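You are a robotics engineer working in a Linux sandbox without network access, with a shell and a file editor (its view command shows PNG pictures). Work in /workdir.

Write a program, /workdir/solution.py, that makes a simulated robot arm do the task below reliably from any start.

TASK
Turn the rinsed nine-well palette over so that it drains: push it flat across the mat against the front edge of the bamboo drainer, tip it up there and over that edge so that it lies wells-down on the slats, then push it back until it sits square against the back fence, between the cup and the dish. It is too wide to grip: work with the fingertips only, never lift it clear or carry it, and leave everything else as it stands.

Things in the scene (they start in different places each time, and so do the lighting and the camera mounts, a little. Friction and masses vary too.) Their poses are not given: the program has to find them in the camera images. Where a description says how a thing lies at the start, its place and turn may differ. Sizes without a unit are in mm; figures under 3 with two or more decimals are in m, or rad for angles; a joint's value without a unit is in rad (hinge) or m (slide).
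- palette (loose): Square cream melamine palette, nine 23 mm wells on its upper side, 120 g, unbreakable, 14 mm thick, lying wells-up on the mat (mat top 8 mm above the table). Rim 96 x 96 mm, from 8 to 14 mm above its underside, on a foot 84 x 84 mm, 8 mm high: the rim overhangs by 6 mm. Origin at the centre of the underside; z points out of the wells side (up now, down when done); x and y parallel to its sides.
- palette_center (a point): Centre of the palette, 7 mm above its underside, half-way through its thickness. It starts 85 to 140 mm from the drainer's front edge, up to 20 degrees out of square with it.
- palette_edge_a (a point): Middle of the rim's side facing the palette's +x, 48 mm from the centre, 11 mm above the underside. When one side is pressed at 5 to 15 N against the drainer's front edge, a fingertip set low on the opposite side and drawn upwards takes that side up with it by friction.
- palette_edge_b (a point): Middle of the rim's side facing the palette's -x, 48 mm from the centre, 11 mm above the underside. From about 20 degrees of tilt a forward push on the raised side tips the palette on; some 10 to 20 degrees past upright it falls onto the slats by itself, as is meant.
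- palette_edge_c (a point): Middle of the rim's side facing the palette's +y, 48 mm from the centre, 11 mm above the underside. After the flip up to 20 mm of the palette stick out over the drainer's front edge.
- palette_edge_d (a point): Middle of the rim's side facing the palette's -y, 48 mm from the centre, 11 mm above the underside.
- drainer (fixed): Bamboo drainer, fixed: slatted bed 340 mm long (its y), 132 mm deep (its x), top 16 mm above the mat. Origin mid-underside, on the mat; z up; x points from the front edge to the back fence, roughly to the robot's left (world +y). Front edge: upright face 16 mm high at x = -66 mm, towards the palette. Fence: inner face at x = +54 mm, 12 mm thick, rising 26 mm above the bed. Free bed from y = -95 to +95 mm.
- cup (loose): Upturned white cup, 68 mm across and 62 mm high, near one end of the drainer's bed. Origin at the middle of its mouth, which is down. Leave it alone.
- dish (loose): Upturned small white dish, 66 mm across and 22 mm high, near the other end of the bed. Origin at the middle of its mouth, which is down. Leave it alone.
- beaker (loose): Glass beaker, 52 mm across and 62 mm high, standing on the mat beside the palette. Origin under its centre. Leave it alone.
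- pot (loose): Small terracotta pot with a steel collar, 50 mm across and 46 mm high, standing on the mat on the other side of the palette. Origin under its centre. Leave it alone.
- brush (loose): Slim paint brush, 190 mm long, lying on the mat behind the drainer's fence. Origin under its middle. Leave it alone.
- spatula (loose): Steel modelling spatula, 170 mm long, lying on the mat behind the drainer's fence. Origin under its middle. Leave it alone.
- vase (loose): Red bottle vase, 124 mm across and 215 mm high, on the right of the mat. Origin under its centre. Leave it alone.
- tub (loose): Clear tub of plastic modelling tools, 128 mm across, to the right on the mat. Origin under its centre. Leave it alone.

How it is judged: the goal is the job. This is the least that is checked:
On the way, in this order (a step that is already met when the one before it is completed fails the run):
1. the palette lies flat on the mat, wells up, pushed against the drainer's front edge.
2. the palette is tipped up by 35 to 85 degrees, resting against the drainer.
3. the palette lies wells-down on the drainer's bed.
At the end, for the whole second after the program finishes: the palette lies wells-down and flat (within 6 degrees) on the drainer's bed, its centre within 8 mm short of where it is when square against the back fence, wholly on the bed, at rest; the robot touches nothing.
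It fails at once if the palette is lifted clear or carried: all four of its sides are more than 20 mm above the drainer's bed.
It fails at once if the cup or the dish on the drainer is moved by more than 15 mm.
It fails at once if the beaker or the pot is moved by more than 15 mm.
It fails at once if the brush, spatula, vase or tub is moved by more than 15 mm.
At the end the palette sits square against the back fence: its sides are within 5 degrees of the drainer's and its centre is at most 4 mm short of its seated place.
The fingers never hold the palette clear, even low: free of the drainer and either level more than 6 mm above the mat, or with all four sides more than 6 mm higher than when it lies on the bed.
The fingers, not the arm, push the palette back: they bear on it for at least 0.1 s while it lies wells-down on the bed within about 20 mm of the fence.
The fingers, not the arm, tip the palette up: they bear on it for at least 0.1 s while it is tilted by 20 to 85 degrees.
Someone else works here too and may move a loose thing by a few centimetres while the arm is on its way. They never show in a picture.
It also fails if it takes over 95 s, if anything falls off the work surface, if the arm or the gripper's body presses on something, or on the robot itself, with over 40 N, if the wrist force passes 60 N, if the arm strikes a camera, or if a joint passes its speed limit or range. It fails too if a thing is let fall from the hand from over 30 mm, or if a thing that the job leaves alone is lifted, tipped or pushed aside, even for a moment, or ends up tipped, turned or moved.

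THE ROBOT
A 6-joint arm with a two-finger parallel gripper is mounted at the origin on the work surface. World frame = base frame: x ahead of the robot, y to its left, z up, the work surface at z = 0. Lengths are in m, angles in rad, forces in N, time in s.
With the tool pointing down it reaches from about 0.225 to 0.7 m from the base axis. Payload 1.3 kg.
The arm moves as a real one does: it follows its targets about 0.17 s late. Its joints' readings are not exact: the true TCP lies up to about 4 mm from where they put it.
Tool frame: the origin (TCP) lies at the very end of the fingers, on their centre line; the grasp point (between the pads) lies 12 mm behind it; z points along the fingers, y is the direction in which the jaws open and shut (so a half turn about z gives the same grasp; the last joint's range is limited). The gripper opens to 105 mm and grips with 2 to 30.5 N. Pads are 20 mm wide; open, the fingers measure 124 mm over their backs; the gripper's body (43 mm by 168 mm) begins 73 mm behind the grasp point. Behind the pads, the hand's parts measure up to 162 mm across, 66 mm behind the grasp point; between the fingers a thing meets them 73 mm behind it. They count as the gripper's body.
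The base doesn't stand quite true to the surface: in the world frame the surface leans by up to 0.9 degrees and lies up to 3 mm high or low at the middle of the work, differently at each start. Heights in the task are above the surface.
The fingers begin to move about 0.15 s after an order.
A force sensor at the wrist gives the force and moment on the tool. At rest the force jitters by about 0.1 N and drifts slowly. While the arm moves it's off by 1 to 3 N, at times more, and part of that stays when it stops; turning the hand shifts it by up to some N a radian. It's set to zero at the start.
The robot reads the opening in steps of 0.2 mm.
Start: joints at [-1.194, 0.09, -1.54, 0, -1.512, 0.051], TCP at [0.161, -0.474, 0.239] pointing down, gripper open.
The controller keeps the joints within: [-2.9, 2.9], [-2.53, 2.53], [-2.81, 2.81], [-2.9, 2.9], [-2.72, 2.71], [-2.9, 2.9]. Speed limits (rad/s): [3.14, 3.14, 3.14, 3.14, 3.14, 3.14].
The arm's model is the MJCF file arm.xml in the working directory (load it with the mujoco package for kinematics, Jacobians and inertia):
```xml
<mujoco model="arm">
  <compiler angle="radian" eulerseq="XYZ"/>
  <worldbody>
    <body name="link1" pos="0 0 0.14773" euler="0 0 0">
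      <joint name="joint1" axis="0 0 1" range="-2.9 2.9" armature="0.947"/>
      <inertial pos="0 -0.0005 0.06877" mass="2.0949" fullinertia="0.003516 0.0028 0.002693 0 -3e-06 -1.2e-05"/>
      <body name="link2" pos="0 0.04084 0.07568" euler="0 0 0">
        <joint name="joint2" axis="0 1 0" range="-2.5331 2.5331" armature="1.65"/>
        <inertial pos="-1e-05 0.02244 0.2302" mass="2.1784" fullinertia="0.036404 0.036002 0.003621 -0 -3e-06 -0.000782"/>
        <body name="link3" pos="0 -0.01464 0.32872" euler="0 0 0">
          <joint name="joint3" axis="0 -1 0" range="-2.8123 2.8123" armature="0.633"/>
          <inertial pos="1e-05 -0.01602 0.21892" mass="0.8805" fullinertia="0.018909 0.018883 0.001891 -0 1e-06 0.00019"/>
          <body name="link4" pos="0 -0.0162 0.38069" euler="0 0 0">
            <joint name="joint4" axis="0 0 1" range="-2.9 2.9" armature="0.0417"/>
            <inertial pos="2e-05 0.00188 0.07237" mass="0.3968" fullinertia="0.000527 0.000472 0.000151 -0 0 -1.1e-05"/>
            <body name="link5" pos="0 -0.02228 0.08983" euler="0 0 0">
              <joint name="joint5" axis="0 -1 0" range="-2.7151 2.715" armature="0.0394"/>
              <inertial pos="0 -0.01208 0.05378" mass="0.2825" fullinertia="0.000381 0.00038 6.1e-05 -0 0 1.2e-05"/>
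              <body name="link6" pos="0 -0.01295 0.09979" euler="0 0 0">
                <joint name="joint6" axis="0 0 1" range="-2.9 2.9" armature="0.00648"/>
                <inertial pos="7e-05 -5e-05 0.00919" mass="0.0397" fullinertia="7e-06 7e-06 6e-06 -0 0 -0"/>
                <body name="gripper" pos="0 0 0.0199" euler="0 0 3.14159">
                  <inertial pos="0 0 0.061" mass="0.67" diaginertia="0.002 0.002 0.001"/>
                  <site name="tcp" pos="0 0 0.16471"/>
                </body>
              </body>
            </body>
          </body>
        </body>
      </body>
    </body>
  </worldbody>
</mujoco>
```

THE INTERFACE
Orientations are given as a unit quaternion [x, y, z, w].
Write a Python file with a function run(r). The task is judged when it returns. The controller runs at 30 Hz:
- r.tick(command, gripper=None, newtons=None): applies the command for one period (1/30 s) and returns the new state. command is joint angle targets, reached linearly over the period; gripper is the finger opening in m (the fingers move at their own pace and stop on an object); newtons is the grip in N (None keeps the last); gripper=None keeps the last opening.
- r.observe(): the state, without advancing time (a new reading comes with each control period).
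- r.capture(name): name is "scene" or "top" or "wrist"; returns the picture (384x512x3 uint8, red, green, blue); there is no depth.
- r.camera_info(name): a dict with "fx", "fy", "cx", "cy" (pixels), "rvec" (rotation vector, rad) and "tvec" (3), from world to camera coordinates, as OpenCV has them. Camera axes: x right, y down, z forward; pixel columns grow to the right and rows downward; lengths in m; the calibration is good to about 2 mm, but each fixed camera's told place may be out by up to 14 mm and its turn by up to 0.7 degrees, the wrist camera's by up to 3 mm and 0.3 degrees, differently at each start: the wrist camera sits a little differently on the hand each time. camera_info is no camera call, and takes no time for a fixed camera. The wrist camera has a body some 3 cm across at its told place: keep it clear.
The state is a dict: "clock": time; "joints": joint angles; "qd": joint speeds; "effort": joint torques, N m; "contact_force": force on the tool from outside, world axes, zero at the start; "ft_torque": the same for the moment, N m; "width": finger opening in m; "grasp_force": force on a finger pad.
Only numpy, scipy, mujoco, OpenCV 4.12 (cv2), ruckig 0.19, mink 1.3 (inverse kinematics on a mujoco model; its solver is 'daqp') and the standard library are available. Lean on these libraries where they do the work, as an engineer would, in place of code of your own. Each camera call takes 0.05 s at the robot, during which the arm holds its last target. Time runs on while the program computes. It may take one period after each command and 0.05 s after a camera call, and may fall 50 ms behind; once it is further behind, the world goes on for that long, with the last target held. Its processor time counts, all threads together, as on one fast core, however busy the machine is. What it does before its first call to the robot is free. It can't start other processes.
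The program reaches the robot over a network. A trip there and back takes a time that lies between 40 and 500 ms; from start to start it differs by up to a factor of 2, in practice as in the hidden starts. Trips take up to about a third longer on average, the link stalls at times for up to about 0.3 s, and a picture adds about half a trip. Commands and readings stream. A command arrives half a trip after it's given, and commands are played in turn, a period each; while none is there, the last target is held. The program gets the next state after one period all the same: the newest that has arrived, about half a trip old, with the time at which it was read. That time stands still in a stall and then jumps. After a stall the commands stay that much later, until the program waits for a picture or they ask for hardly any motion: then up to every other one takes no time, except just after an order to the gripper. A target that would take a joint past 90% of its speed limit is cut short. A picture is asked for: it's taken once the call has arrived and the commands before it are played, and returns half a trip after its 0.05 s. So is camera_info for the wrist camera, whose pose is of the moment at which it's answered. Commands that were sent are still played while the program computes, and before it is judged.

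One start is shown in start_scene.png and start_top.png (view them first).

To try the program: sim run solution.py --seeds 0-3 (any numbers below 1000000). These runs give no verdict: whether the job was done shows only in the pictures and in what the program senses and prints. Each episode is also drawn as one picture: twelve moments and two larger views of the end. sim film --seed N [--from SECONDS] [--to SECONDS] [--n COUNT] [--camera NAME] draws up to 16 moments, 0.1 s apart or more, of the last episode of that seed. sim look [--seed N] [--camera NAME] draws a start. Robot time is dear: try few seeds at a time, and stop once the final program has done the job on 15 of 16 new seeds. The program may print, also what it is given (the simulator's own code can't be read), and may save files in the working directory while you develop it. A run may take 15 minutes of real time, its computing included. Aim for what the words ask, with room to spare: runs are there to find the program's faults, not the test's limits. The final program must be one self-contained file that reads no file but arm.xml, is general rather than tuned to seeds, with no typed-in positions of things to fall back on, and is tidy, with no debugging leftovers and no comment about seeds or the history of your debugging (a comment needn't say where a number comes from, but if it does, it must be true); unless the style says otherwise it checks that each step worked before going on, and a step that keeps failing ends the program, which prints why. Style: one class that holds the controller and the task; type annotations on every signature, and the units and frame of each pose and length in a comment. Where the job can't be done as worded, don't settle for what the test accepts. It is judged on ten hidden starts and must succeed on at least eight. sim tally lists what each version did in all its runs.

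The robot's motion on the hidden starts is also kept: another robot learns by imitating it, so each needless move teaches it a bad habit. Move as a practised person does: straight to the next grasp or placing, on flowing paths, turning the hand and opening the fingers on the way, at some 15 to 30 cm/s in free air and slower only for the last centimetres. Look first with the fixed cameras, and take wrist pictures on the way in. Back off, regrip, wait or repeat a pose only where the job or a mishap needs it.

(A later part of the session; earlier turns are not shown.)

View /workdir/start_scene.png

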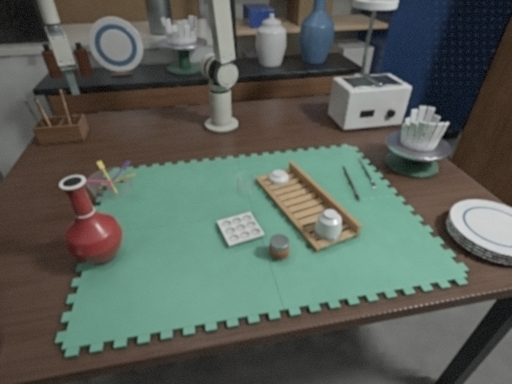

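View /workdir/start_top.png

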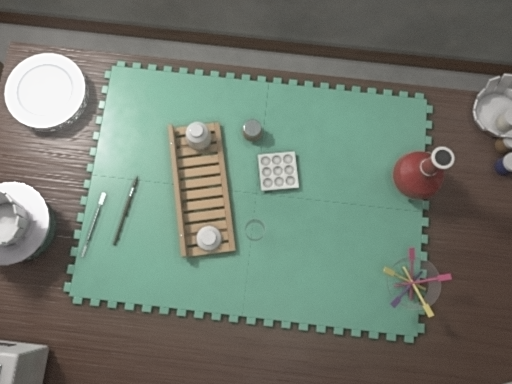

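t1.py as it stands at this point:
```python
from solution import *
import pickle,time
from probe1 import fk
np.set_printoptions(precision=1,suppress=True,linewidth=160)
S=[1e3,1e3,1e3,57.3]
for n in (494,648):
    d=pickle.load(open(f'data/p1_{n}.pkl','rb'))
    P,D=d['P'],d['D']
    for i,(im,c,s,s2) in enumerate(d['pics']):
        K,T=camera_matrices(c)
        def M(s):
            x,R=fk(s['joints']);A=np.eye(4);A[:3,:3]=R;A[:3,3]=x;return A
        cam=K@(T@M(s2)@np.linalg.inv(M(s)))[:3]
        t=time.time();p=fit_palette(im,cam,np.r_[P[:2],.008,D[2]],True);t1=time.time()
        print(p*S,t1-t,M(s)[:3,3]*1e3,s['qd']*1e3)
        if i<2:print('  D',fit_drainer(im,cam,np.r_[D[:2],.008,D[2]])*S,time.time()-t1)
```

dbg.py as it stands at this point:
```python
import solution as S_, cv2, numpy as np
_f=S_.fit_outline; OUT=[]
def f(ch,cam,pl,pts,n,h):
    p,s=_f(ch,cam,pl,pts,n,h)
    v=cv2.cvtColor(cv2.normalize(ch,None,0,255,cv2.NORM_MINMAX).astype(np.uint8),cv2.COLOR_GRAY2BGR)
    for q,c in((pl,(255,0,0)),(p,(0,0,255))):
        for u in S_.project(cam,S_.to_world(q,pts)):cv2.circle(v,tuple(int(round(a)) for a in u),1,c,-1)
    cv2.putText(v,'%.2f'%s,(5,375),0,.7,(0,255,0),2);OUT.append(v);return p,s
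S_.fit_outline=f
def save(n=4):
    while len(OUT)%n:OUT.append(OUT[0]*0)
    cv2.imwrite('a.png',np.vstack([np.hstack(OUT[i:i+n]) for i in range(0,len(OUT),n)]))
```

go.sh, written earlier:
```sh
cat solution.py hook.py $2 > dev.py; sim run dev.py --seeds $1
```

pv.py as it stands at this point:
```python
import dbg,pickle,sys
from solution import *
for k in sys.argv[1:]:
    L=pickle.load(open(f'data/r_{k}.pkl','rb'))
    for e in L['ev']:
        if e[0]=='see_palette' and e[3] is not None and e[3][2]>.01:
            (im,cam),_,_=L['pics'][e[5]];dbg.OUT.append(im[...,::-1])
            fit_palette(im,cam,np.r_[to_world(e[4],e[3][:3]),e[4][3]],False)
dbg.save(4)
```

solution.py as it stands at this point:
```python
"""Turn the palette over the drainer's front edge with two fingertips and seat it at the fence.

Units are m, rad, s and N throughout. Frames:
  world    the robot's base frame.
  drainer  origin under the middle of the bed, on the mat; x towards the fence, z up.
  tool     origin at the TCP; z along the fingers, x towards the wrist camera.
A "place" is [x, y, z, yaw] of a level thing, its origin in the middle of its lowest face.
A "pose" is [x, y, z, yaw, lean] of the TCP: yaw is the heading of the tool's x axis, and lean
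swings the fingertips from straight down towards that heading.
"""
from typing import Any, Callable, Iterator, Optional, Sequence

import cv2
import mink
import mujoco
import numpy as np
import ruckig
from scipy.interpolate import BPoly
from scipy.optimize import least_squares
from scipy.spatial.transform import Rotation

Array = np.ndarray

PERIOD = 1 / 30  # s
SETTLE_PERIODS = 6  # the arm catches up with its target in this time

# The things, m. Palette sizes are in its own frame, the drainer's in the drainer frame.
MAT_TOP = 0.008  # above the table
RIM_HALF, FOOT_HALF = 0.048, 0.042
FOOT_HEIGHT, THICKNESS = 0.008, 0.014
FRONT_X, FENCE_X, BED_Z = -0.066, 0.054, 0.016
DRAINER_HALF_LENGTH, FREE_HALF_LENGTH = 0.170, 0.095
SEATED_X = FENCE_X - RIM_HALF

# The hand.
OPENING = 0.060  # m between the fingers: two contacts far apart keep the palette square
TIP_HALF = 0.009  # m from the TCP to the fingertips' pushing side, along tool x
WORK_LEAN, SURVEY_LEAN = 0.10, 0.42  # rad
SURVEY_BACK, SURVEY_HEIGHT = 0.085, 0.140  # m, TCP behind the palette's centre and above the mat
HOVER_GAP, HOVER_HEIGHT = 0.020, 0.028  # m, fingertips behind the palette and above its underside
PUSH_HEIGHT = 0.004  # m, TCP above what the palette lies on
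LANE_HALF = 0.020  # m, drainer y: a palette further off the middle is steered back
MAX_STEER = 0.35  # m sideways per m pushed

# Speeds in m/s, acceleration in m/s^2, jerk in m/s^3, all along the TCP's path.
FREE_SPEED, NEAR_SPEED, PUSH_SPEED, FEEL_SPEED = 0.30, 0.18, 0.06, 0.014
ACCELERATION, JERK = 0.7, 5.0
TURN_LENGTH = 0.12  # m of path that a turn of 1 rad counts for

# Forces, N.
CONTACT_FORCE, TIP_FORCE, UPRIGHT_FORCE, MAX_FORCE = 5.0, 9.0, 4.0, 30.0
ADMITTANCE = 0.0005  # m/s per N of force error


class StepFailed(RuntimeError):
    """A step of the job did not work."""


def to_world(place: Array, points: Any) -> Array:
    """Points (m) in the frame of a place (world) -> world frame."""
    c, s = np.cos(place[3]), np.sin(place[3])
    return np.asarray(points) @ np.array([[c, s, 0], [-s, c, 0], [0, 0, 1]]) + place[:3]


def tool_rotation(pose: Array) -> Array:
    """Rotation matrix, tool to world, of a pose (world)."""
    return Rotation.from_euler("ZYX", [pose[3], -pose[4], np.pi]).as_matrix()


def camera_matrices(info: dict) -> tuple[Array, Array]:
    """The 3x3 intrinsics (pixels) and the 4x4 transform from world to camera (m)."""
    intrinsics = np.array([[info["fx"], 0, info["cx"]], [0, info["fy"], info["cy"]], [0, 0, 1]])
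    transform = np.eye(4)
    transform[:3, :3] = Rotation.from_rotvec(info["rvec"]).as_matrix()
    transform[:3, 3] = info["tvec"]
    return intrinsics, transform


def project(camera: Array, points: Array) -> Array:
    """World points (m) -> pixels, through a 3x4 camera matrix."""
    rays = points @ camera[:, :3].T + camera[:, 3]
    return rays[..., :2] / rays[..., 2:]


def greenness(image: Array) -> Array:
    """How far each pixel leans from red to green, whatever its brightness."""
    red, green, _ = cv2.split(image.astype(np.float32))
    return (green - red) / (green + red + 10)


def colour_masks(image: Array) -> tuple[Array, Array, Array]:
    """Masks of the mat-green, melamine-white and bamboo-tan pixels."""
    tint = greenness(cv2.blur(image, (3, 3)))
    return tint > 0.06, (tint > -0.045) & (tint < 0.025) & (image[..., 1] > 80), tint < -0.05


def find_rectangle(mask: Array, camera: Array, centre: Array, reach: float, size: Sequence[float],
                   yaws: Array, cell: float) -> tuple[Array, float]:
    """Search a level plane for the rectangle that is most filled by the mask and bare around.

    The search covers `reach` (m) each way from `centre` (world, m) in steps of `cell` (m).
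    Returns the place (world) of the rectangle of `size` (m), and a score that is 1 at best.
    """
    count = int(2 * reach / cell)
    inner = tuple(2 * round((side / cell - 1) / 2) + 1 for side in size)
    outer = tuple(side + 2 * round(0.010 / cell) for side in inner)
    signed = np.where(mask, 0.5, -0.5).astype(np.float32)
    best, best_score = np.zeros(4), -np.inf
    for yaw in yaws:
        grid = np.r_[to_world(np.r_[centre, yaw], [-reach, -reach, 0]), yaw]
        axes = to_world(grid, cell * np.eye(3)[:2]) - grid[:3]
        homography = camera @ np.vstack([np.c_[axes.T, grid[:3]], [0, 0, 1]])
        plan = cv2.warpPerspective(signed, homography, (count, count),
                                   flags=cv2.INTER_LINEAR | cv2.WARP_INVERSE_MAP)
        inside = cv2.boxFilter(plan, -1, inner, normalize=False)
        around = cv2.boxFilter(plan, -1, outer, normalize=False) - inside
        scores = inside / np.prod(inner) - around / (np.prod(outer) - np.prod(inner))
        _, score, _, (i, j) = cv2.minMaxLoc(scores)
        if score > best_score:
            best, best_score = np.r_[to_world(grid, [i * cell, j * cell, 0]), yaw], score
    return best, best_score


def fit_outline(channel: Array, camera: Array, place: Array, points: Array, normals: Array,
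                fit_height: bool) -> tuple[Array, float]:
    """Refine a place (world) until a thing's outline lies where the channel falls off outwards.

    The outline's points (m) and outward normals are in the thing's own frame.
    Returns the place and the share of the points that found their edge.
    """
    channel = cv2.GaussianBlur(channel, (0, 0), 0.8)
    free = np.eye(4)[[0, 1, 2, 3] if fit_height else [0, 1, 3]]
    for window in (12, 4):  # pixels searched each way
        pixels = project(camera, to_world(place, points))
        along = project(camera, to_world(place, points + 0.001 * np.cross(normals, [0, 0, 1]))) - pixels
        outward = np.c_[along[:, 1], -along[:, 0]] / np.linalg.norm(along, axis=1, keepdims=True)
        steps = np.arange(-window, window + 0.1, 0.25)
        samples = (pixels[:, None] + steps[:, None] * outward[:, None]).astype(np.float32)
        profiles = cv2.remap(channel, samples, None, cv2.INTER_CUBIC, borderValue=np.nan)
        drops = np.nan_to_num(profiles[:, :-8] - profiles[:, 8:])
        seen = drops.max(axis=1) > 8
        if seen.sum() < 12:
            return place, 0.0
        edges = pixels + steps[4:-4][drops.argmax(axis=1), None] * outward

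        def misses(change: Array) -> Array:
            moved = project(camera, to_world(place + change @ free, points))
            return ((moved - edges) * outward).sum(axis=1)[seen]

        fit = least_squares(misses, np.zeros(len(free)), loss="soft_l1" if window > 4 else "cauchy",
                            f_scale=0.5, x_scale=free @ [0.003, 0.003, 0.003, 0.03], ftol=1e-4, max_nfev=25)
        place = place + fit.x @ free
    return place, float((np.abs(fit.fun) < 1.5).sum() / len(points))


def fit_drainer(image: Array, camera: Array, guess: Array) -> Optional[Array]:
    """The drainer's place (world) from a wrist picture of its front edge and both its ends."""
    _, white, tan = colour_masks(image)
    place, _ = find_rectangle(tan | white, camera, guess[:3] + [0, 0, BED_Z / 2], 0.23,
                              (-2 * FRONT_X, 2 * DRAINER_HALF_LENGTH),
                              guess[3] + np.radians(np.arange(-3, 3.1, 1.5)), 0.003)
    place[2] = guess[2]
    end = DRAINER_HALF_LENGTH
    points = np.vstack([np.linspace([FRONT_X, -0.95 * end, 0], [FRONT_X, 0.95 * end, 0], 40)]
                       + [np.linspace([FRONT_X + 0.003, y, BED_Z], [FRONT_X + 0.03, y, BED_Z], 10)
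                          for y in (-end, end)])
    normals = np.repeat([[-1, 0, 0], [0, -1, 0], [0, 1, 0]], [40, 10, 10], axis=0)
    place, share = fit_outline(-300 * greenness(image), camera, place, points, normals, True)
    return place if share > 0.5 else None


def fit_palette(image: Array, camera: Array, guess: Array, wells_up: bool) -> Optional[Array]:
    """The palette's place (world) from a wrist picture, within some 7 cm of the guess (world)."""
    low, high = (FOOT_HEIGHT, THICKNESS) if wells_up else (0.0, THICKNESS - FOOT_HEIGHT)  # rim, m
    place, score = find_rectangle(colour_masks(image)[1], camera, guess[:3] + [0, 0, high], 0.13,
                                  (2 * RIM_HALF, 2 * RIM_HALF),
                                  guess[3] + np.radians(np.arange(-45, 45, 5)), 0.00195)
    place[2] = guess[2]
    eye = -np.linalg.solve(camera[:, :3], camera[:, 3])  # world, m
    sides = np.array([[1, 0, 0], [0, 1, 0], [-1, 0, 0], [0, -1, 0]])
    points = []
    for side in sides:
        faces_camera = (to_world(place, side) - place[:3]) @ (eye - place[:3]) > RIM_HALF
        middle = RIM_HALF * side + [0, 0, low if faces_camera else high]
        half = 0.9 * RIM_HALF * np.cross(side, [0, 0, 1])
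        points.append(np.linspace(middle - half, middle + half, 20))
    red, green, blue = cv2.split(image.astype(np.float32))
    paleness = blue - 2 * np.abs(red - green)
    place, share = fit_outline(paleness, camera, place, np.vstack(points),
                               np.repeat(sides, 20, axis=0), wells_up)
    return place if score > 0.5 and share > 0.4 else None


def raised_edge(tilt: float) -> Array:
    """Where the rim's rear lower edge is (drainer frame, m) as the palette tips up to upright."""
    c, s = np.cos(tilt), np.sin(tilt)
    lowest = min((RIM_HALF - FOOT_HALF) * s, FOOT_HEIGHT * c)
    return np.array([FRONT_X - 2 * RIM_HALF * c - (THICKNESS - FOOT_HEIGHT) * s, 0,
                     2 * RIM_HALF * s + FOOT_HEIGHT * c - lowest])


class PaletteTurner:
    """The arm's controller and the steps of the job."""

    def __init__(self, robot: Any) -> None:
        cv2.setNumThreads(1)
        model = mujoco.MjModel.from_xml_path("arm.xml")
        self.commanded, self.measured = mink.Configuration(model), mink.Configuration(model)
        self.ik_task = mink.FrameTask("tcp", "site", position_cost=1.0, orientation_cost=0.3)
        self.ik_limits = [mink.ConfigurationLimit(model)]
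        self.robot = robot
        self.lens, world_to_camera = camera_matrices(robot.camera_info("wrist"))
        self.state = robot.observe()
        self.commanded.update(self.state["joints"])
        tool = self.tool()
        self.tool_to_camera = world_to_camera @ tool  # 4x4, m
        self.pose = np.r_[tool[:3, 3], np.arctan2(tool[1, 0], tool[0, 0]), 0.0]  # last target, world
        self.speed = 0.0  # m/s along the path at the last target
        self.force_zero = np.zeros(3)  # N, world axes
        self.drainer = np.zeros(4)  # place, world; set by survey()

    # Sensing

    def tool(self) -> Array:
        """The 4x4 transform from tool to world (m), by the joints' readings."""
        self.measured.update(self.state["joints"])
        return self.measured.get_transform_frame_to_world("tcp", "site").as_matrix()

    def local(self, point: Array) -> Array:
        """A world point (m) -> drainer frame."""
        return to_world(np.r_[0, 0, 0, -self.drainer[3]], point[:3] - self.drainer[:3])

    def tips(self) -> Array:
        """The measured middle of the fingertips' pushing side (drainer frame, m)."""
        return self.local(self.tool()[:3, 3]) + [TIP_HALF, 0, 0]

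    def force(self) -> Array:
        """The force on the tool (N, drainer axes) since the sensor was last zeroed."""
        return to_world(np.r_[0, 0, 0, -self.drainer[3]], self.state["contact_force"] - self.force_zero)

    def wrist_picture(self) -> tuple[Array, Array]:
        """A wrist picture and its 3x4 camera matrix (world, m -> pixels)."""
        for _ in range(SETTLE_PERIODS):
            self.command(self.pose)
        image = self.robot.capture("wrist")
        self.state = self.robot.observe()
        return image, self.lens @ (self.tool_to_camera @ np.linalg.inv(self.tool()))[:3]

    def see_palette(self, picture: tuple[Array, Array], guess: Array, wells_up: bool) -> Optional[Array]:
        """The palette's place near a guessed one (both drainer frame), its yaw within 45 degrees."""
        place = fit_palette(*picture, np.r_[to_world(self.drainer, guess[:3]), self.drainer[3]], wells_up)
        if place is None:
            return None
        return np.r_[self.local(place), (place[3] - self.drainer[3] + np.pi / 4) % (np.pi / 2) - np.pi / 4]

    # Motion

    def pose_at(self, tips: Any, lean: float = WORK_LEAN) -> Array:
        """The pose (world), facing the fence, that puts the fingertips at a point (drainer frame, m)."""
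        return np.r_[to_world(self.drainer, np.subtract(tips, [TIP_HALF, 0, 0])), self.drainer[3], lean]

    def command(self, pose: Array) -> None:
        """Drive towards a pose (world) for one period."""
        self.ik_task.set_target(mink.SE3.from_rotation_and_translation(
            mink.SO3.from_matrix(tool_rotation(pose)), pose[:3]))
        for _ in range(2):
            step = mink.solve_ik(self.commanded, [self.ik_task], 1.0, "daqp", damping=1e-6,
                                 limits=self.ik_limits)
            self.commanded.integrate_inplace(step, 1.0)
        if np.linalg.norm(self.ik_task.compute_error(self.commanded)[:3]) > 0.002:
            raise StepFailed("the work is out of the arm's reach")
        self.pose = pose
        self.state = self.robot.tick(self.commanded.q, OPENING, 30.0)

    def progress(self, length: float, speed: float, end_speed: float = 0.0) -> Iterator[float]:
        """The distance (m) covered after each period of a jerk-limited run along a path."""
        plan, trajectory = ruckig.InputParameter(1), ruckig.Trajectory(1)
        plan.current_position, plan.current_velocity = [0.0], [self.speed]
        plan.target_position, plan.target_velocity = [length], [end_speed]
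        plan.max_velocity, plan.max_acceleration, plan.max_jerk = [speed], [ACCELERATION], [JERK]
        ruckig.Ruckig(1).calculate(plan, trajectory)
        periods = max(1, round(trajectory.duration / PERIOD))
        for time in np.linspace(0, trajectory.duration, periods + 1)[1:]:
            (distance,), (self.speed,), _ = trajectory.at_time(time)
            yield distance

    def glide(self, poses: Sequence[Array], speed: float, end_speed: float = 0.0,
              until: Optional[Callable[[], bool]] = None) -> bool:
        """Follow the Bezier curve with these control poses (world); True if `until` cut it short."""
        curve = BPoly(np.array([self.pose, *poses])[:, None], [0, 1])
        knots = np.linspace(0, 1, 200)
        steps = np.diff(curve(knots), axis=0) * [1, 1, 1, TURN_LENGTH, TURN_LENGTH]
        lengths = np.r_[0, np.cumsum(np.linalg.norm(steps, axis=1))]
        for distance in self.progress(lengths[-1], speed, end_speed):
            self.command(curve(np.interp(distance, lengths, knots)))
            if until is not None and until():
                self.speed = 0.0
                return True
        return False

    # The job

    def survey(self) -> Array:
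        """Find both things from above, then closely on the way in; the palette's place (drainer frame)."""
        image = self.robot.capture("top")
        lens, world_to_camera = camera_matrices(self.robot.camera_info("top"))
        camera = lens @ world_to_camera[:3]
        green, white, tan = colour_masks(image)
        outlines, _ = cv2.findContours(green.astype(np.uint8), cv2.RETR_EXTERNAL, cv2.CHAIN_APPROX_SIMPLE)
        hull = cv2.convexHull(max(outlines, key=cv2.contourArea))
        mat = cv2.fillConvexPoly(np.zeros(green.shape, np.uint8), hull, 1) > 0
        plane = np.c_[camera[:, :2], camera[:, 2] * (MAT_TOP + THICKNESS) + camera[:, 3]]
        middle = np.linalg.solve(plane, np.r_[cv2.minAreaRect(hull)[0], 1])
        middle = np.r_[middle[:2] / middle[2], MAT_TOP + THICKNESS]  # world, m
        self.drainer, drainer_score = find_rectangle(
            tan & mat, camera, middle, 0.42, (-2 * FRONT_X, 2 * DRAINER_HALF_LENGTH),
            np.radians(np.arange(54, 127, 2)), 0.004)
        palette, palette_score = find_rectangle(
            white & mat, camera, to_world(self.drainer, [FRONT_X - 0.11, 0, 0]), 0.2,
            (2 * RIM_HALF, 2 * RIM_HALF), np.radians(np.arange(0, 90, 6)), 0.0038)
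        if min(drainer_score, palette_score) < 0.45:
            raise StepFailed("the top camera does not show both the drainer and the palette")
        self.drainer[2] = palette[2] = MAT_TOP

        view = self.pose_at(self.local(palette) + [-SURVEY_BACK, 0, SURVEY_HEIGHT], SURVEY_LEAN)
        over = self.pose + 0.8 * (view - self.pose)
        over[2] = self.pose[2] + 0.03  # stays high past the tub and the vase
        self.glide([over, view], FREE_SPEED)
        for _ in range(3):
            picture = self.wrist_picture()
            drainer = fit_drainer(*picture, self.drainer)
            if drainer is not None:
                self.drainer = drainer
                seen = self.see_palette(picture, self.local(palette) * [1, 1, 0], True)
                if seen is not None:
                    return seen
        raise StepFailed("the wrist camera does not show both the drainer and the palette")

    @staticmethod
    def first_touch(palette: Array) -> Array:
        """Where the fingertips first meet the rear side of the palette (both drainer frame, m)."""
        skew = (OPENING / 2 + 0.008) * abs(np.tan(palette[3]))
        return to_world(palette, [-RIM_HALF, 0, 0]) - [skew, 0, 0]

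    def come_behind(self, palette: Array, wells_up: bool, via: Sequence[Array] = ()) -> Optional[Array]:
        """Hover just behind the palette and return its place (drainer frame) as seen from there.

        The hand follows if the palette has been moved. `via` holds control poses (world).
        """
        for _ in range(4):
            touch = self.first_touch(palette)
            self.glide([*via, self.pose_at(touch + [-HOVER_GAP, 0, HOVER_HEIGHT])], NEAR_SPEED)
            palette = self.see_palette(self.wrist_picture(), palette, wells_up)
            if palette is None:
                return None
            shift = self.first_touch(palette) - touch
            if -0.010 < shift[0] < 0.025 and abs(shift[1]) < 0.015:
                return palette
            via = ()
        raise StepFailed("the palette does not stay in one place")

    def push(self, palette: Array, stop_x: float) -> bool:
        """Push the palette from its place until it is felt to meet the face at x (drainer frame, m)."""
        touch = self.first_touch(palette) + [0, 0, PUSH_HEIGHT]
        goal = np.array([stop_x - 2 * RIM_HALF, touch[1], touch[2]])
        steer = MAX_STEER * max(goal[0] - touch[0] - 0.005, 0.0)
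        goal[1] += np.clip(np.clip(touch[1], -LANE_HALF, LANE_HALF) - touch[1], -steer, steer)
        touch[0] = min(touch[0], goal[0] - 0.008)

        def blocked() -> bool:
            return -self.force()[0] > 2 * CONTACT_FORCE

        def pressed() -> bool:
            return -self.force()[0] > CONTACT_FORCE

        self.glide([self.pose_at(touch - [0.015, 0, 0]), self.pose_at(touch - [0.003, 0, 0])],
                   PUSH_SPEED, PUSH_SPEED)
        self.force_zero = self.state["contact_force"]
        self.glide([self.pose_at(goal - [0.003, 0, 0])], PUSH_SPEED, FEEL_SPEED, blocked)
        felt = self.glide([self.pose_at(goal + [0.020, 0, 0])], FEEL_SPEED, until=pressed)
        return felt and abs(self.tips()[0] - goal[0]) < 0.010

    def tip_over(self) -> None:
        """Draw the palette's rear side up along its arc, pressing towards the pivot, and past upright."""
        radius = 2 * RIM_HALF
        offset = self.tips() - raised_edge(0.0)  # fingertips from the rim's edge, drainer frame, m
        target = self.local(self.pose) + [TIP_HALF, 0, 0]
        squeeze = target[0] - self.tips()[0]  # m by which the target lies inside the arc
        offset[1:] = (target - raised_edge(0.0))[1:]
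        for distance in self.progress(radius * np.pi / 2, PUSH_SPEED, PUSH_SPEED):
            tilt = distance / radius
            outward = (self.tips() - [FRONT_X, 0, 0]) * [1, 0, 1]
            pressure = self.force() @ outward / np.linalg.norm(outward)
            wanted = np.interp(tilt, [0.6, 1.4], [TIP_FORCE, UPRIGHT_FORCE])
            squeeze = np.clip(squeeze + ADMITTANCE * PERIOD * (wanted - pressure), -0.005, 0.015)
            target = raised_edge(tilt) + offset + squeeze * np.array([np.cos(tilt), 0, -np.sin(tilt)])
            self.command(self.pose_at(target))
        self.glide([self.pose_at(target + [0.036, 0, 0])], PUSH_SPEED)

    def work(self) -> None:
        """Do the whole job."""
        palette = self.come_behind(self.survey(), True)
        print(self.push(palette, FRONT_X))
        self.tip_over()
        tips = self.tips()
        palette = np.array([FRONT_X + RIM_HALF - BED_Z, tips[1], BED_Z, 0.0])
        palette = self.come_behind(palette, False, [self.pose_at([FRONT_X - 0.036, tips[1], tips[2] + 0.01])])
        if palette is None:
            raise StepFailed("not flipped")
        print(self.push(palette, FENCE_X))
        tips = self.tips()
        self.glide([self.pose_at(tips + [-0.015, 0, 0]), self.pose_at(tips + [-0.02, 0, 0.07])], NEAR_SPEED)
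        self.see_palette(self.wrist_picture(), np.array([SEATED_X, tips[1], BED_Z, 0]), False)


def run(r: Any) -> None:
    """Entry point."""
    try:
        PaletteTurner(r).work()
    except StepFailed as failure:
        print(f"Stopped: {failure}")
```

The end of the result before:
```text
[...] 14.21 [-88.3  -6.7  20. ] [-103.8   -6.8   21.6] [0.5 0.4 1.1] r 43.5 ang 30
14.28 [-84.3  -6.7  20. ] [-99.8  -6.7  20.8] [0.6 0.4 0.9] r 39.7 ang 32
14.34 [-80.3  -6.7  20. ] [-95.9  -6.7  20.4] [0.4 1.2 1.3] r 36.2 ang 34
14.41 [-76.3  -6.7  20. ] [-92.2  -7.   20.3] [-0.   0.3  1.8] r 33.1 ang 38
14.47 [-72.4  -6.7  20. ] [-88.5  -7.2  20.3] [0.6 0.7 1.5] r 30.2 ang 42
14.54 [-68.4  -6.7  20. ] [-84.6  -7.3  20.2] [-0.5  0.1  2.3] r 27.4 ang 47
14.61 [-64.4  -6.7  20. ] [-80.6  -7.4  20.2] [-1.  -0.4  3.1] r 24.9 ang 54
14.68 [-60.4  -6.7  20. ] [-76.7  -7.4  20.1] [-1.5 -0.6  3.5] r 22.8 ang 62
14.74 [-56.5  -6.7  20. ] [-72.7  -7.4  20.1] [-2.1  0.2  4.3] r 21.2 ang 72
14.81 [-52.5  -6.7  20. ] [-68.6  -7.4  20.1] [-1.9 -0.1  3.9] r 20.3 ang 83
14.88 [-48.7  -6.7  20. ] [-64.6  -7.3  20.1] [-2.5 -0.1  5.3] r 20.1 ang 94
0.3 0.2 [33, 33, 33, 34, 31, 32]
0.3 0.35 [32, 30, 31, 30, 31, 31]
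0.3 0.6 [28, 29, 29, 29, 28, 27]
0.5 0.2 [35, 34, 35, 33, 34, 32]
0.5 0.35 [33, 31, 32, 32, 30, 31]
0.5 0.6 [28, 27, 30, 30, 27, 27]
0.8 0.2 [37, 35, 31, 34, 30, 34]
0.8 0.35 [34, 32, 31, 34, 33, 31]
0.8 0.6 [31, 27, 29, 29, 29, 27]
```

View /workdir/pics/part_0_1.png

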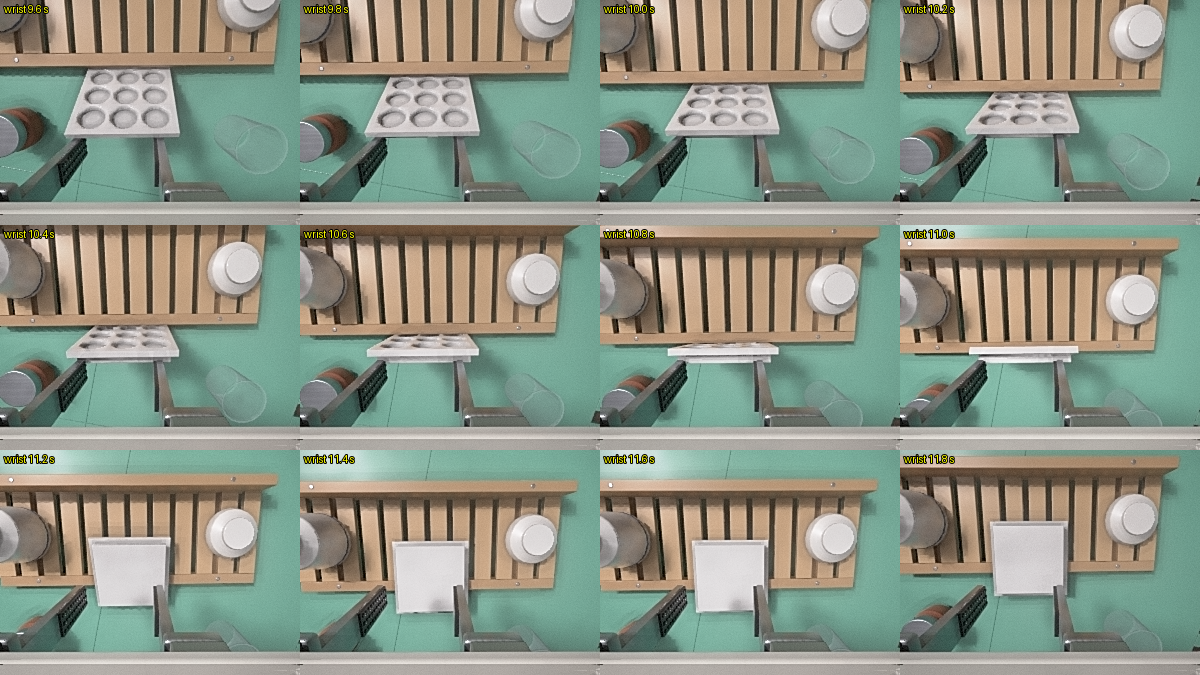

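```bash
cd /workdir; python - <<'E'
s=open('solution.py').read()
def rep(a,b):
    global s
    assert s.count(a)==1,a
    s=s.replace(a,b)
rep("side + 2 * round(0.010 / cell) for","side + 2 * round(side / 10) for")
rep("guess[:3] + [0, 0, BED_Z / 2], 0.23,","guess[:3] + [0, 0, BED_Z], 0.25,")
rep("share > 0.5 else","share > 0.75 and abs(place[2] - guess[2]) < 0.02 else")
rep("CONTACT_FORCE, TIP_FORCE, UPRIGHT_FORCE, MAX_FORCE = 5.0, 9.0, 4.0, 30.0\n",
"""CONTACT_FORCE = 4.5  # a rise of this much over the last 2 mm of a push is a firm stop
LIFT_FORCE, UPRIGHT_FORCE = 8.0, 3.0  # towards the pivot, at the start and the end of the tipping
JAM_FORCE, CRASH_FORCE = 18.0, 30.0
""")
rep("SEATED_X = FENCE_X - RIM_HALF\n","SEATED_X = FENCE_X - RIM_HALF\nOVERHANG = 0.032  # of the fallen palette over the front edge: it slides back as it falls\n")
rep("PERIOD = 1 / 30  # s\n","PERIOD = 1 / 30  # s\nATTEMPTS = 3\n")
rep("for _ in range(3):\n            picture","for _ in range(ATTEMPTS):\n            picture")
rep("""        for distance in self.progress(lengths[-1], speed, end_speed):
            self.command(curve(np.interp(distance, lengths, knots)))
""","""        start_force = self.state["contact_force"]
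        for distance in self.progress(lengths[-1], speed, end_speed):
            self.command(curve(np.interp(distance, lengths, knots)))
""")
rep("""                return True
        return False
""","""                return True
            if np.linalg.norm(self.state["contact_force"]) > np.linalg.norm(start_force) + CRASH_FORCE:
                raise StepFailed("the hand ran into something")
        return False
""")
s=s[:s.index("    def come_behind")]+'''    def come_behind(self, palette: Array, wells_up: bool) -> Optional[Array]:
        """Hover just behind the palette's expected place; its place as seen from there, if it is seen.

        Both places are in the drainer frame. The hand follows if the palette has been moved.
        """
        for _ in range(ATTEMPTS):
            touch = self.first_touch(palette)
            hover = self.pose_at(touch + [-HOVER_GAP, 0, HOVER_HEIGHT])
            over = (self.pose + hover) / 2
            over[2] += 0.3 * abs(self.pose[2] - hover[2])
            self.glide([over, hover], NEAR_SPEED)
            palette = self.see_palette(self.wrist_picture(), palette, wells_up)
            if palette is None:
                return None
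            shift = self.first_touch(palette) - touch
            if -0.010 < shift[0] < 0.025 and abs(shift[1]) < 0.015:
                return palette
        raise StepFailed("the palette does not stay in one place")

    def push(self, palette: Array, stop_x: float) -> bool:
        """Push the palette from its place to the upright face at x (both drainer frame, m).

        Returns whether a firm stop was felt where it is due; the fingers are then left pressing.
        """
        touch = self.first_touch(palette) + [0, 0, PUSH_HEIGHT]
        goal = np.array([stop_x - 2 * RIM_HALF, touch[1], touch[2]])
        steer = MAX_STEER * max(goal[0] - touch[0] - 0.005, 0.0)
        goal[1] += np.clip(np.clip(touch[1], -LANE_HALF, LANE_HALF) - touch[1], -steer, steer)
        touch[0] = min(touch[0], goal[0] - 0.010)
        self.glide([self.pose_at(touch - [0.018, 0, 0]), self.pose_at(touch - [0.003, 0, 0])],
                   1.5 * PUSH_SPEED, PUSH_SPEED)
        start_force = self.force_zero = self.state["contact_force"]
        trail: deque[tuple[float, Array]] = deque()  # fingertips' x (drainer frame, m), force read there

        def stopped() -> bool:
            """The sensor drifts as the arm moves, so its zero trails 2 mm behind the fingertips."""
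            trail.append((self.tips()[0], self.state["contact_force"]))
            while trail[0][0] < trail[-1][0] - 0.002:
                self.force_zero = trail.popleft()[1]
            firm = trail[-1][0] > goal[0] - 0.008 and -self.force()[0] > CONTACT_FORCE
            return firm or np.linalg.norm(self.state["contact_force"] - start_force) > JAM_FORCE

        felt = (self.glide([self.pose_at(goal - [0.003, 0, 0])], PUSH_SPEED, FEEL_SPEED, stopped)
                or self.glide([self.pose_at(goal + [0.020, 0, 0])], FEEL_SPEED, until=stopped))
        return felt and -0.007 < self.tips()[0] - goal[0] < 0.011

    def tip_over(self) -> None:
        """Draw the palette's rear side up along its arc, pressing towards the pivot, and past upright."""
        radius = 2 * RIM_HALF
        target = self.local(self.pose) + [TIP_HALF, 0, 0]  # for the fingertips, drainer frame, m
        squeeze = target[0] - self.tips()[0]  # m by which the target lies inside the arc
        offset = target - [squeeze, 0, 0] - raised_edge(0.0)  # fingertips from the rim's edge, m
        for distance in self.progress(radius * np.pi / 2, PUSH_SPEED, PUSH_SPEED):
            tilt = distance / radius
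            outward = (self.tips() - [FRONT_X, 0, 0]) * [1, 0, 1]
            pressure = self.force() @ outward / np.linalg.norm(outward)
            wanted = np.interp(tilt, [0.2, 0.6], [LIFT_FORCE, UPRIGHT_FORCE])
            # Some squeeze always stays, for the moment when the low side slips down the drainer's face.
            squeeze = np.clip(squeeze + ADMITTANCE * PERIOD * (wanted - pressure),
                              0.001, np.interp(tilt, [0.0, 0.4], [0.012, 0.005]))
            target = raised_edge(tilt) + offset + squeeze * np.array([np.cos(tilt), 0, -np.sin(tilt)])
            self.command(self.pose_at(target))
        self.glide([self.pose_at(target + [0.036, 0, 0])], PUSH_SPEED)

    def withdraw(self) -> None:
        """Take the fingertips back off the palette and up."""
        tips = self.tips()
        self.glide([self.pose_at(tips + [-0.015, 0, 0]), self.pose_at(tips + [-HOVER_GAP, 0, 0.05])],
                   NEAR_SPEED)

    def turn_over(self, palette: Array) -> Array:
        """From its place on the mat, get the palette onto the bed; its place there (drainer frame)."""
        for _ in range(ATTEMPTS):
            seen = self.come_behind(palette, True)
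            if seen is None:
                trouble = "the palette is not seen on the mat"
                continue
            palette = np.array([FRONT_X - RIM_HALF, 0.0, seen[2], 0.0])
            arrived = self.push(seen, FRONT_X)
            palette[:2] = self.tips()[:2] + [RIM_HALF, 0]
            if not arrived:
                trouble = "the palette does not come flat against the front edge"
                self.withdraw()
                continue
            self.tip_over()
            fallen = self.come_behind(np.array([FRONT_X + RIM_HALF - OVERHANG, palette[1], BED_Z, 0]), False)
            if fallen is not None and fallen[0] > FRONT_X:
                return fallen
            trouble = "the palette does not fall onto the bed"
        raise StepFailed(trouble)

    def seat(self, palette: Optional[Array]) -> None:
        """From its place on the bed (drainer frame), push the palette square against the fence."""
        for _ in range(ATTEMPTS):
            arrived = self.push(palette, FENCE_X)
            expected = np.r_[self.tips()[:2] + [RIM_HALF, 0], BED_Z, 0.0]
            self.withdraw()
            palette = self.see_palette(self.wrist_picture(), expected, False)
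            if palette is None:
                raise StepFailed("the palette is not seen lying on the bed")
            if arrived and palette[0] > SEATED_X - 0.009 and abs(palette[3]) < np.radians(4):
                return
        raise StepFailed("the palette does not come square against the fence")

    def work(self) -> None:
        """Do the whole job."""
        self.seat(self.turn_over(self.survey()))


def run(r: Any) -> None:
    """Entry point."""
    try:
        PaletteTurner(r).work()
        print("Done: the palette lies wells-down against the fence.")
    except StepFailed as failure:
        print(f"Stopped: {failure}.")
'''
open('solution.py','w').write(s)
E
python t1.py | grep D; sh go.sh 2-7
```

```text
  D [540.8 135.    4.7  75.5] 0.008456230163574219
  D [540.1 134.8  10.1  75.7] 0.008057117462158203
  D [608.5 246.2   1.7 101.9] 0.009824752807617188
  D [608.7 245.6   6.6 101.7] 0.009360551834106445
seed 2: stopped at 5.56 s: the program stopped with an error, or used up its computing time (5.56 s)
  peaks (forces smoothed over 0.04 s; joint_speed as a share of its limit): {'wrist_N': 0.54, 'joint_speed': 0.29}
  printed:
    Traceback (most recent call last):
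      File "/workdir/dev.py", line 499, in run
        try:_run(_R(r))
            ~~~~^^^^^^^
      File "/workdir/dev.py", line 464, in run
        PaletteTurner(r).work()
        ~~~~~~~~~~~~~~~~~~~~~^^
      File "/workdir/dev.py", line 458, in work
        self.seat(self.turn_over(self.survey()))
                  ~~~~~~~~~~~~~~^^^^^^^^^^^^^^^
      File "/workdir/dev.py", line 430, in turn_over
        arrived = self.push(seen, FRONT_X)
      File "/workdir/dev.py", line 478, in g
        o=f(self,*a,**k)
      File "/workdir/dev.py", line 384, in push
        trail: deque[tuple[float, Array]] = deque()  # fingertips' x (drainer frame, m), force read there
                                            ^^^^^
    NameError: name 'deque' is not defined
    3.4 see [-172.8   10.4   -0.4  -17.5] dr [538.7 212.8   5.7  78. ]
    5.0 see [-174.7   10.1   -0.7  -17.6] dr [538.7 212.8   5.7  78. ]
    log 81983
seed 3: ran (5.91 s)
  peaks (forces smoothed over 0.04 s; joint_speed as a share of its limit): {'wrist_N': 0.48, 'joint_speed': 0.32}
  printed:
    Stopped: the wrist camera does not show both the drainer and the palette.
    log 59750
seed 4: stopped at 5.28 s: the program stopped with an error, or used up its computing time (5.28 s)
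  peaks (forces smoothed over 0.04 s; joint_speed as a share of its limit): {'wrist_N': 0.6, 'joint_speed': 0.31}
  printed:
    Traceback (most recent call last):
      File "/workdir/dev.py", line 499, in run
        try:_run(_R(r))
            ~~~~^^^^^^^
      File "/workdir/dev.py", line 464, in run
        PaletteTurner(r).work()
        ~~~~~~~~~~~~~~~~~~~~~^^
      File "/workdir/dev.py", line 458, in work
        self.seat(self.turn_over(self.survey()))
                  ~~~~~~~~~~~~~~^^^^^^^^^^^^^^^
      File "/workdir/dev.py", line 430, in turn_over
        arrived = self.push(seen, FRONT_X)
      File "/workdir/dev.py", line 478, in g
        o=f(self,*a,**k)
      File "/workdir/dev.py", line 384, in push
        trail: deque[tuple[float, Array]] = deque()  # fingertips' x (drainer frame, m), force read there
                                            ^^^^^
    NameError: name 'deque' is not defined
    3.2 see [-172.    -8.6   -0.2  -12.6] dr [524.9 187.8   8.4  77.8]
    4.7 see [-174.    -9.1   -1.3  -12.8] dr [524.9 187.8   8.4  77.8]
    log 72415
seed 5: ran (5.63 s)
  peaks (forces smoothed over 0.04 s; joint_speed as a share of its limit): {'wrist_N': 0.48, 'joint_speed': 0.31}
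  printed:
    Stopped: the wrist camera does not show both the drainer and the palette.
    log 62151
seed 6: stopped at 5.66 s: the program stopped with an error, or used up its computing time (5.66 s)
  peaks (forces smoothed over 0.04 s; joint_speed as a share of its limit): {'wrist_N': 0.83, 'joint_speed': 0.29}
  printed:
    Traceback (most recent call last):
      File "/workdir/dev.py", line 499, in run
        try:_run(_R(r))
            ~~~~^^^^^^^
      File "/workdir/dev.py", line 464, in run
        PaletteTurner(r).work()
        ~~~~~~~~~~~~~~~~~~~~~^^
      File "/workdir/dev.py", line 458, in work
        self.seat(self.turn_over(self.survey()))
                  ~~~~~~~~~~~~~~^^^^^^^^^^^^^^^
      File "/workdir/dev.py", line 430, in turn_over
        arrived = self.push(seen, FRONT_X)
      File "/workdir/dev.py", line 478, in g
        o=f(self,*a,**k)
      File "/workdir/dev.py", line 384, in push
        trail: deque[tuple[float, Array]] = deque()  # fingertips' x (drainer frame, m), force read there
                                            ^^^^^
    NameError: name 'deque' is not defined
    3.6 see [-152.1    4.    -0.7   -6.3] dr [523.  216.6  12.   86.3]
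    5.1 see [-153.7    3.6   -0.1   -6.7] dr [523.  216.6  12.   86.3]
    log 82510
seed 7: stopped at 5.72 s: the program stopped with an error, or used up its computing time (5.72 s)
  peaks (forces smoothed over 0.04 s; joint_speed as a share of its limit): {'wrist_N': 0.84, 'joint_speed': 0.28}
  printed:
    Traceback (most recent call last):
      File "/workdir/dev.py", line 499, in run
        try:_run(_R(r))
            ~~~~^^^^^^^
      File "/workdir/dev.py", line 464, in run
        PaletteTurner(r).work()
        ~~~~~~~~~~~~~~~~~~~~~^^
      File "/workdir/dev.py", line 458, in work
        self.seat(self.turn_over(self.survey()))
                  ~~~~~~~~~~~~~~^^^^^^^^^^^^^^^
      File "/workdir/dev.py", line 430, in turn_over
        arrived = self.push(seen, FRONT_X)
      File "/workdir/dev.py", line 478, in g
        o=f(self,*a,**k)
      File "/workdir/dev.py", line 384, in push
        trail: deque[tuple[float, Array]] = deque()  # fingertips' x (drainer frame, m), force read there
                                            ^^^^^
    NameError: name 'deque' is not defined
    3.6 see [-189.3   16.6   -2.1   13.6] dr [603.4 246.1  10.1  81.9]
    5.2 see [-190.9   16.4   -1.5   13.3] dr [603.4 246.1  10.1  81.9]
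    log 71271
seed 2 drawn, picture: /workdir/pics/film_14_2.png
seed 3 drawn, picture: /workdir/pics/film_14_3.png
seed 4 drawn, picture: /workdir/pics/film_14_4.png
seed 5 drawn, picture: /workdir/pics/film_14_5.png
seed 6 drawn, picture: /workdir/pics/film_14_6.png
seed 7 drawn, picture: /workdir/pics/film_14_7.png
6 run
```

```bash
cd /workdir; sed -i 's/^from typing import/from collections import deque\nfrom typing import/' solution.py; cat > sv.py <<'E'
import dbg,pickle,sys
from solution import *
for k in sys.argv[1:]:
    L=pickle.load(open(f'data/r_{k}.pkl','rb'))
    (im,cam),D,_=L['pics'][0];dbg.OUT+= [L['top'][0][...,::-1],im[...,::-1]]
    print(D,fit_drainer(im,cam,D))
dbg.save(3)
E
python sv.py 59750 62151 71271
```

View /workdir/a.png

```text
[0.62832497 0.14036144 0.008      1.60570291] None
[0.63956379 0.149564   0.008      1.46607657] None
[0.60643549 0.24480341 0.008      1.43116999] [0.60337963 0.24608554 0.01012346 1.42934509]
```

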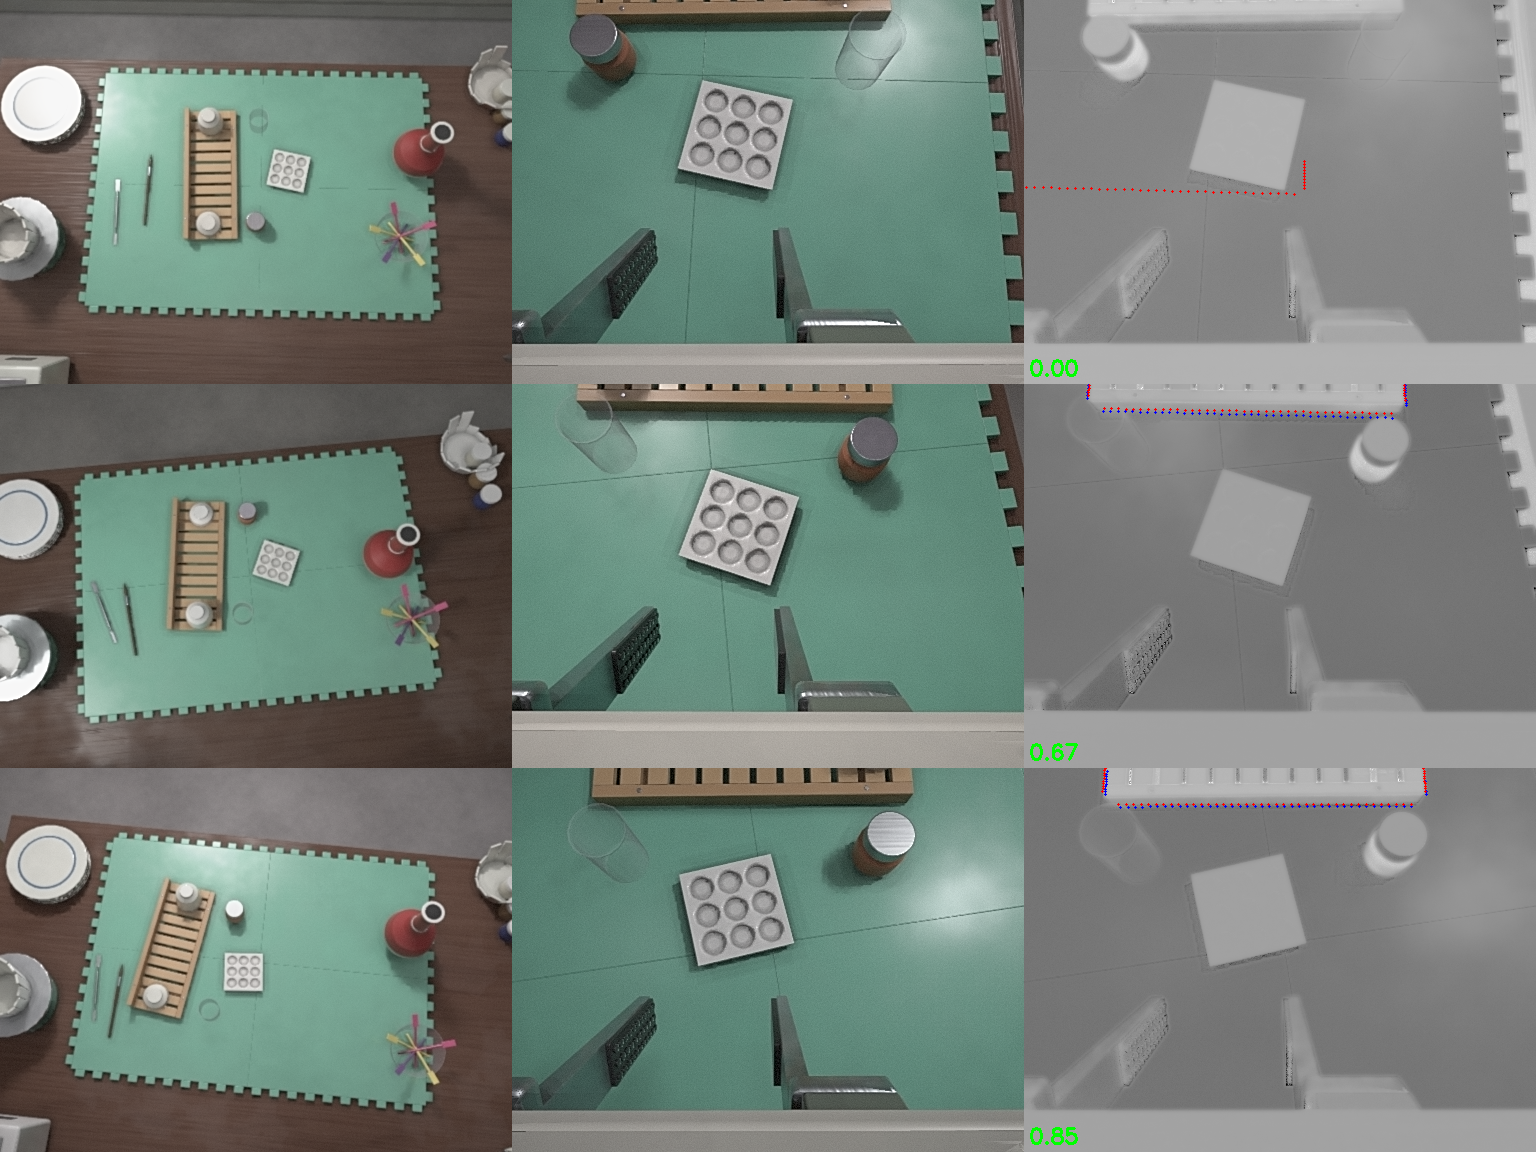

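```bash
cd /workdir; cat > ed.py <<'E'
s=open('solution.py').read()
def rep(a,b):
    global s
    assert s.count(a)==1,a
    s=s.replace(a,b);open('solution.py','w').write(s)
E
python - <<'E'
from ed import rep
rep("    count = int(2 * reach / cell)\n","")
rep("""    signed = np.where""","""    margin = np.array(outer) // 2
    half = margin + round(reach / cell)  # cells
    signed = np.where""")
rep("[-reach, -reach, 0]","[*(-half * cell), 0]")
rep("(count, count)","(2 * half + 1).tolist()")
rep("_, score, _, (i, j) = cv2.minMaxLoc(scores)","_, score, _, peak = cv2.minMaxLoc(scores[margin[1]:-margin[1], margin[0]:-margin[0]])")
rep("[i * cell, j * cell, 0]","[*((margin + peak) * cell), 0]")
rep("[0, 0, BED_Z], 0.25,","[0, 0, BED_Z], 0.045,")
rep("[0, 0, high], 0.13,","[0, 0, high], 0.08,")
rep("some 7 cm","8 cm")
rep("middle, 0.42,","middle, 0.3,")
rep("0, 0]), 0.2,","0, 0]), 0.12,")
rep("return ((moved - edges) * outward).sum(axis=1)[seen]","return np.r_[((moved - edges) * outward).sum(axis=1)[seen], 100 * change]")
rep('''        def misses(change: Array) -> Array:
''','''        def misses(change: Array) -> Array:
            """Pixels from outline to edges, and a weak pull that holds what the edges leave open."""
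''')
rep("share > 0.75","share > 0.55")
rep("0.10, 0.42","0.10, 0.48")
rep("0.085, 0.140","0.080, 0.165")
E
python t1.py; python sv.py 59750 62151 71271; sh go.sh 2-3
```

```text
[483.5 -16.    2.7  85.5] 0.018121004104614258 [ 468.9 -115.5  113.1] [-17.3  49.1 -25.7  34.7  60.4 -63.3]
  D [540.9 135.1   4.7  75.5] 0.00893545150756836
[483.  -16.5   8.5  85.6] 0.013165712356567383 [ 469.3 -115.7  110.6] [ 0.1 -0.1 -7.2  0.6  4.5  0.9]
  D [540.2 134.8  10.   75.7] 0.008956193923950195
[483.9 -17.5   9.8  85.6] 0.013579845428466797 [ 470.3 -111.    22.1] [ 1.8  0.9 -0.4 -2.3  4.8  1.4]
[484.1 -17.5  10.   85.5] 0.014624834060668945 [ 470.5 -110.7   11.9] [ 1.  -0.2 -1.4  1.1 -2.8 -0.8]
[655.3  64.5  -0.2  99.2] 0.01411294937133789 [670.1 -17.3 113.8] [-11.   36.8 -38.   27.3  49.6 -44.3]
  D [608.5 246.3   1.6 101.8] 0.010899782180786133
[655.6  64.    5.3  99.3] 0.013347625732421875 [670.6 -17.5 111.1] [-3.6  1.9 -5.2  1.5  4.3  0.2]
  D [608.7 245.6   6.7 101.7] 0.011308670043945312
[656.3  63.5   6.3  99.3] 0.015308856964111328 [669.2 -12.8  22. ] [ 1.3 -2.3 -2.   1.  -0.2  0.1]
[656.3  63.4   6.3  99.3] 0.013806819915771484 [669.4 -12.6   9.7] [-4.5 -1.2  3.2 -1.1 -3.4 -0.7]
[0.62832497 0.14036144 0.008      1.60570291] [0.62044392 0.15341818 0.00639906 1.62686156]
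[0.63956379 0.149564   0.008      1.46607657] [0.63459385 0.1575049  0.0067245  1.44993742]
[0.60643549 0.24480341 0.008      1.43116999] [0.60340886 0.24607656 0.01004669 1.43009031]
seed 2: ran (16.63 s)
  peaks (forces smoothed over 0.04 s; joint_speed as a share of its limit): {'wrist_N': 21.94, 'joint_speed': 0.29}
  printed:
    3.4 see [-172.5   10.5   -0.6  -17.6] dr [538.2 212.8   5.8  78.1]
    5.1 see [-174.6    9.8   -0.7  -17.7] dr [538.2 212.8   5.8  78.1]
    5.1-7.4 push True tips [-163.    19.7    3.4] F [-5.1  1.6  2.3] maxF [5.1 1.6 2.3]
    7.4-10.7 tip_over None tips [-51.6  19.5  91. ] F [ 2.6 -0.1  1.9] maxF [19.   5.3  9.6]
    12.1 see [-50.9  16.   16.    0.5] dr [538.2 212.8   5.8  78.1]
    12.1-14.1 push True tips [-44.   15.3  20.2] F [-4.9  0.4  1.9] maxF [4.9 1.2 1.9]
    15.3 see [ 0.2 13.9 16.  -0. ] dr [538.2 212.8   5.8  78.1]
    Done: the palette lies wells-down against the fence.
    log 81983
seed 3: ran (17.42 s)
  peaks (forces smoothed over 0.04 s; joint_speed as a share of its limit): {'wrist_N': 13.07, 'joint_speed': 0.32}
  printed:
    3.6 see [-200.5   -2.8   -0.8  -13.8] dr [620.4 152.9   6.6  92.8]
    5.3 see [-201.4   -3.8   -0.8  -14.1] dr [620.4 152.9   6.6  92.8]
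    5.3-8.1 push True tips [-164.1    8.2    3.2] F [-5.5  1.4  0.3] maxF [5.5 1.7 3.1]
    8.1-11.5 tip_over None tips [-53.8   8.2  89.4] F [ 0.9  0.8 -0.2] maxF [12.   2.7  6.1]
    12.8 see [-50.    2.   16.   -0.1] dr [620.4 152.9   6.6  92.8]
    12.8-14.9 push True tips [-44.7   2.   20.1] F [-5.6  1.7  1.6] maxF [5.6 1.9 2.3]
    16.1 see [ 0.5  2.1 16.   0.1] dr [620.4 152.9   6.6  92.8]
    Done: the palette lies wells-down against the fence.
    log 59750
seed 2 drawn, picture: /workdir/pics/film_16_2.png
seed 3 drawn, picture: /workdir/pics/film_16_3.png
2 run
```

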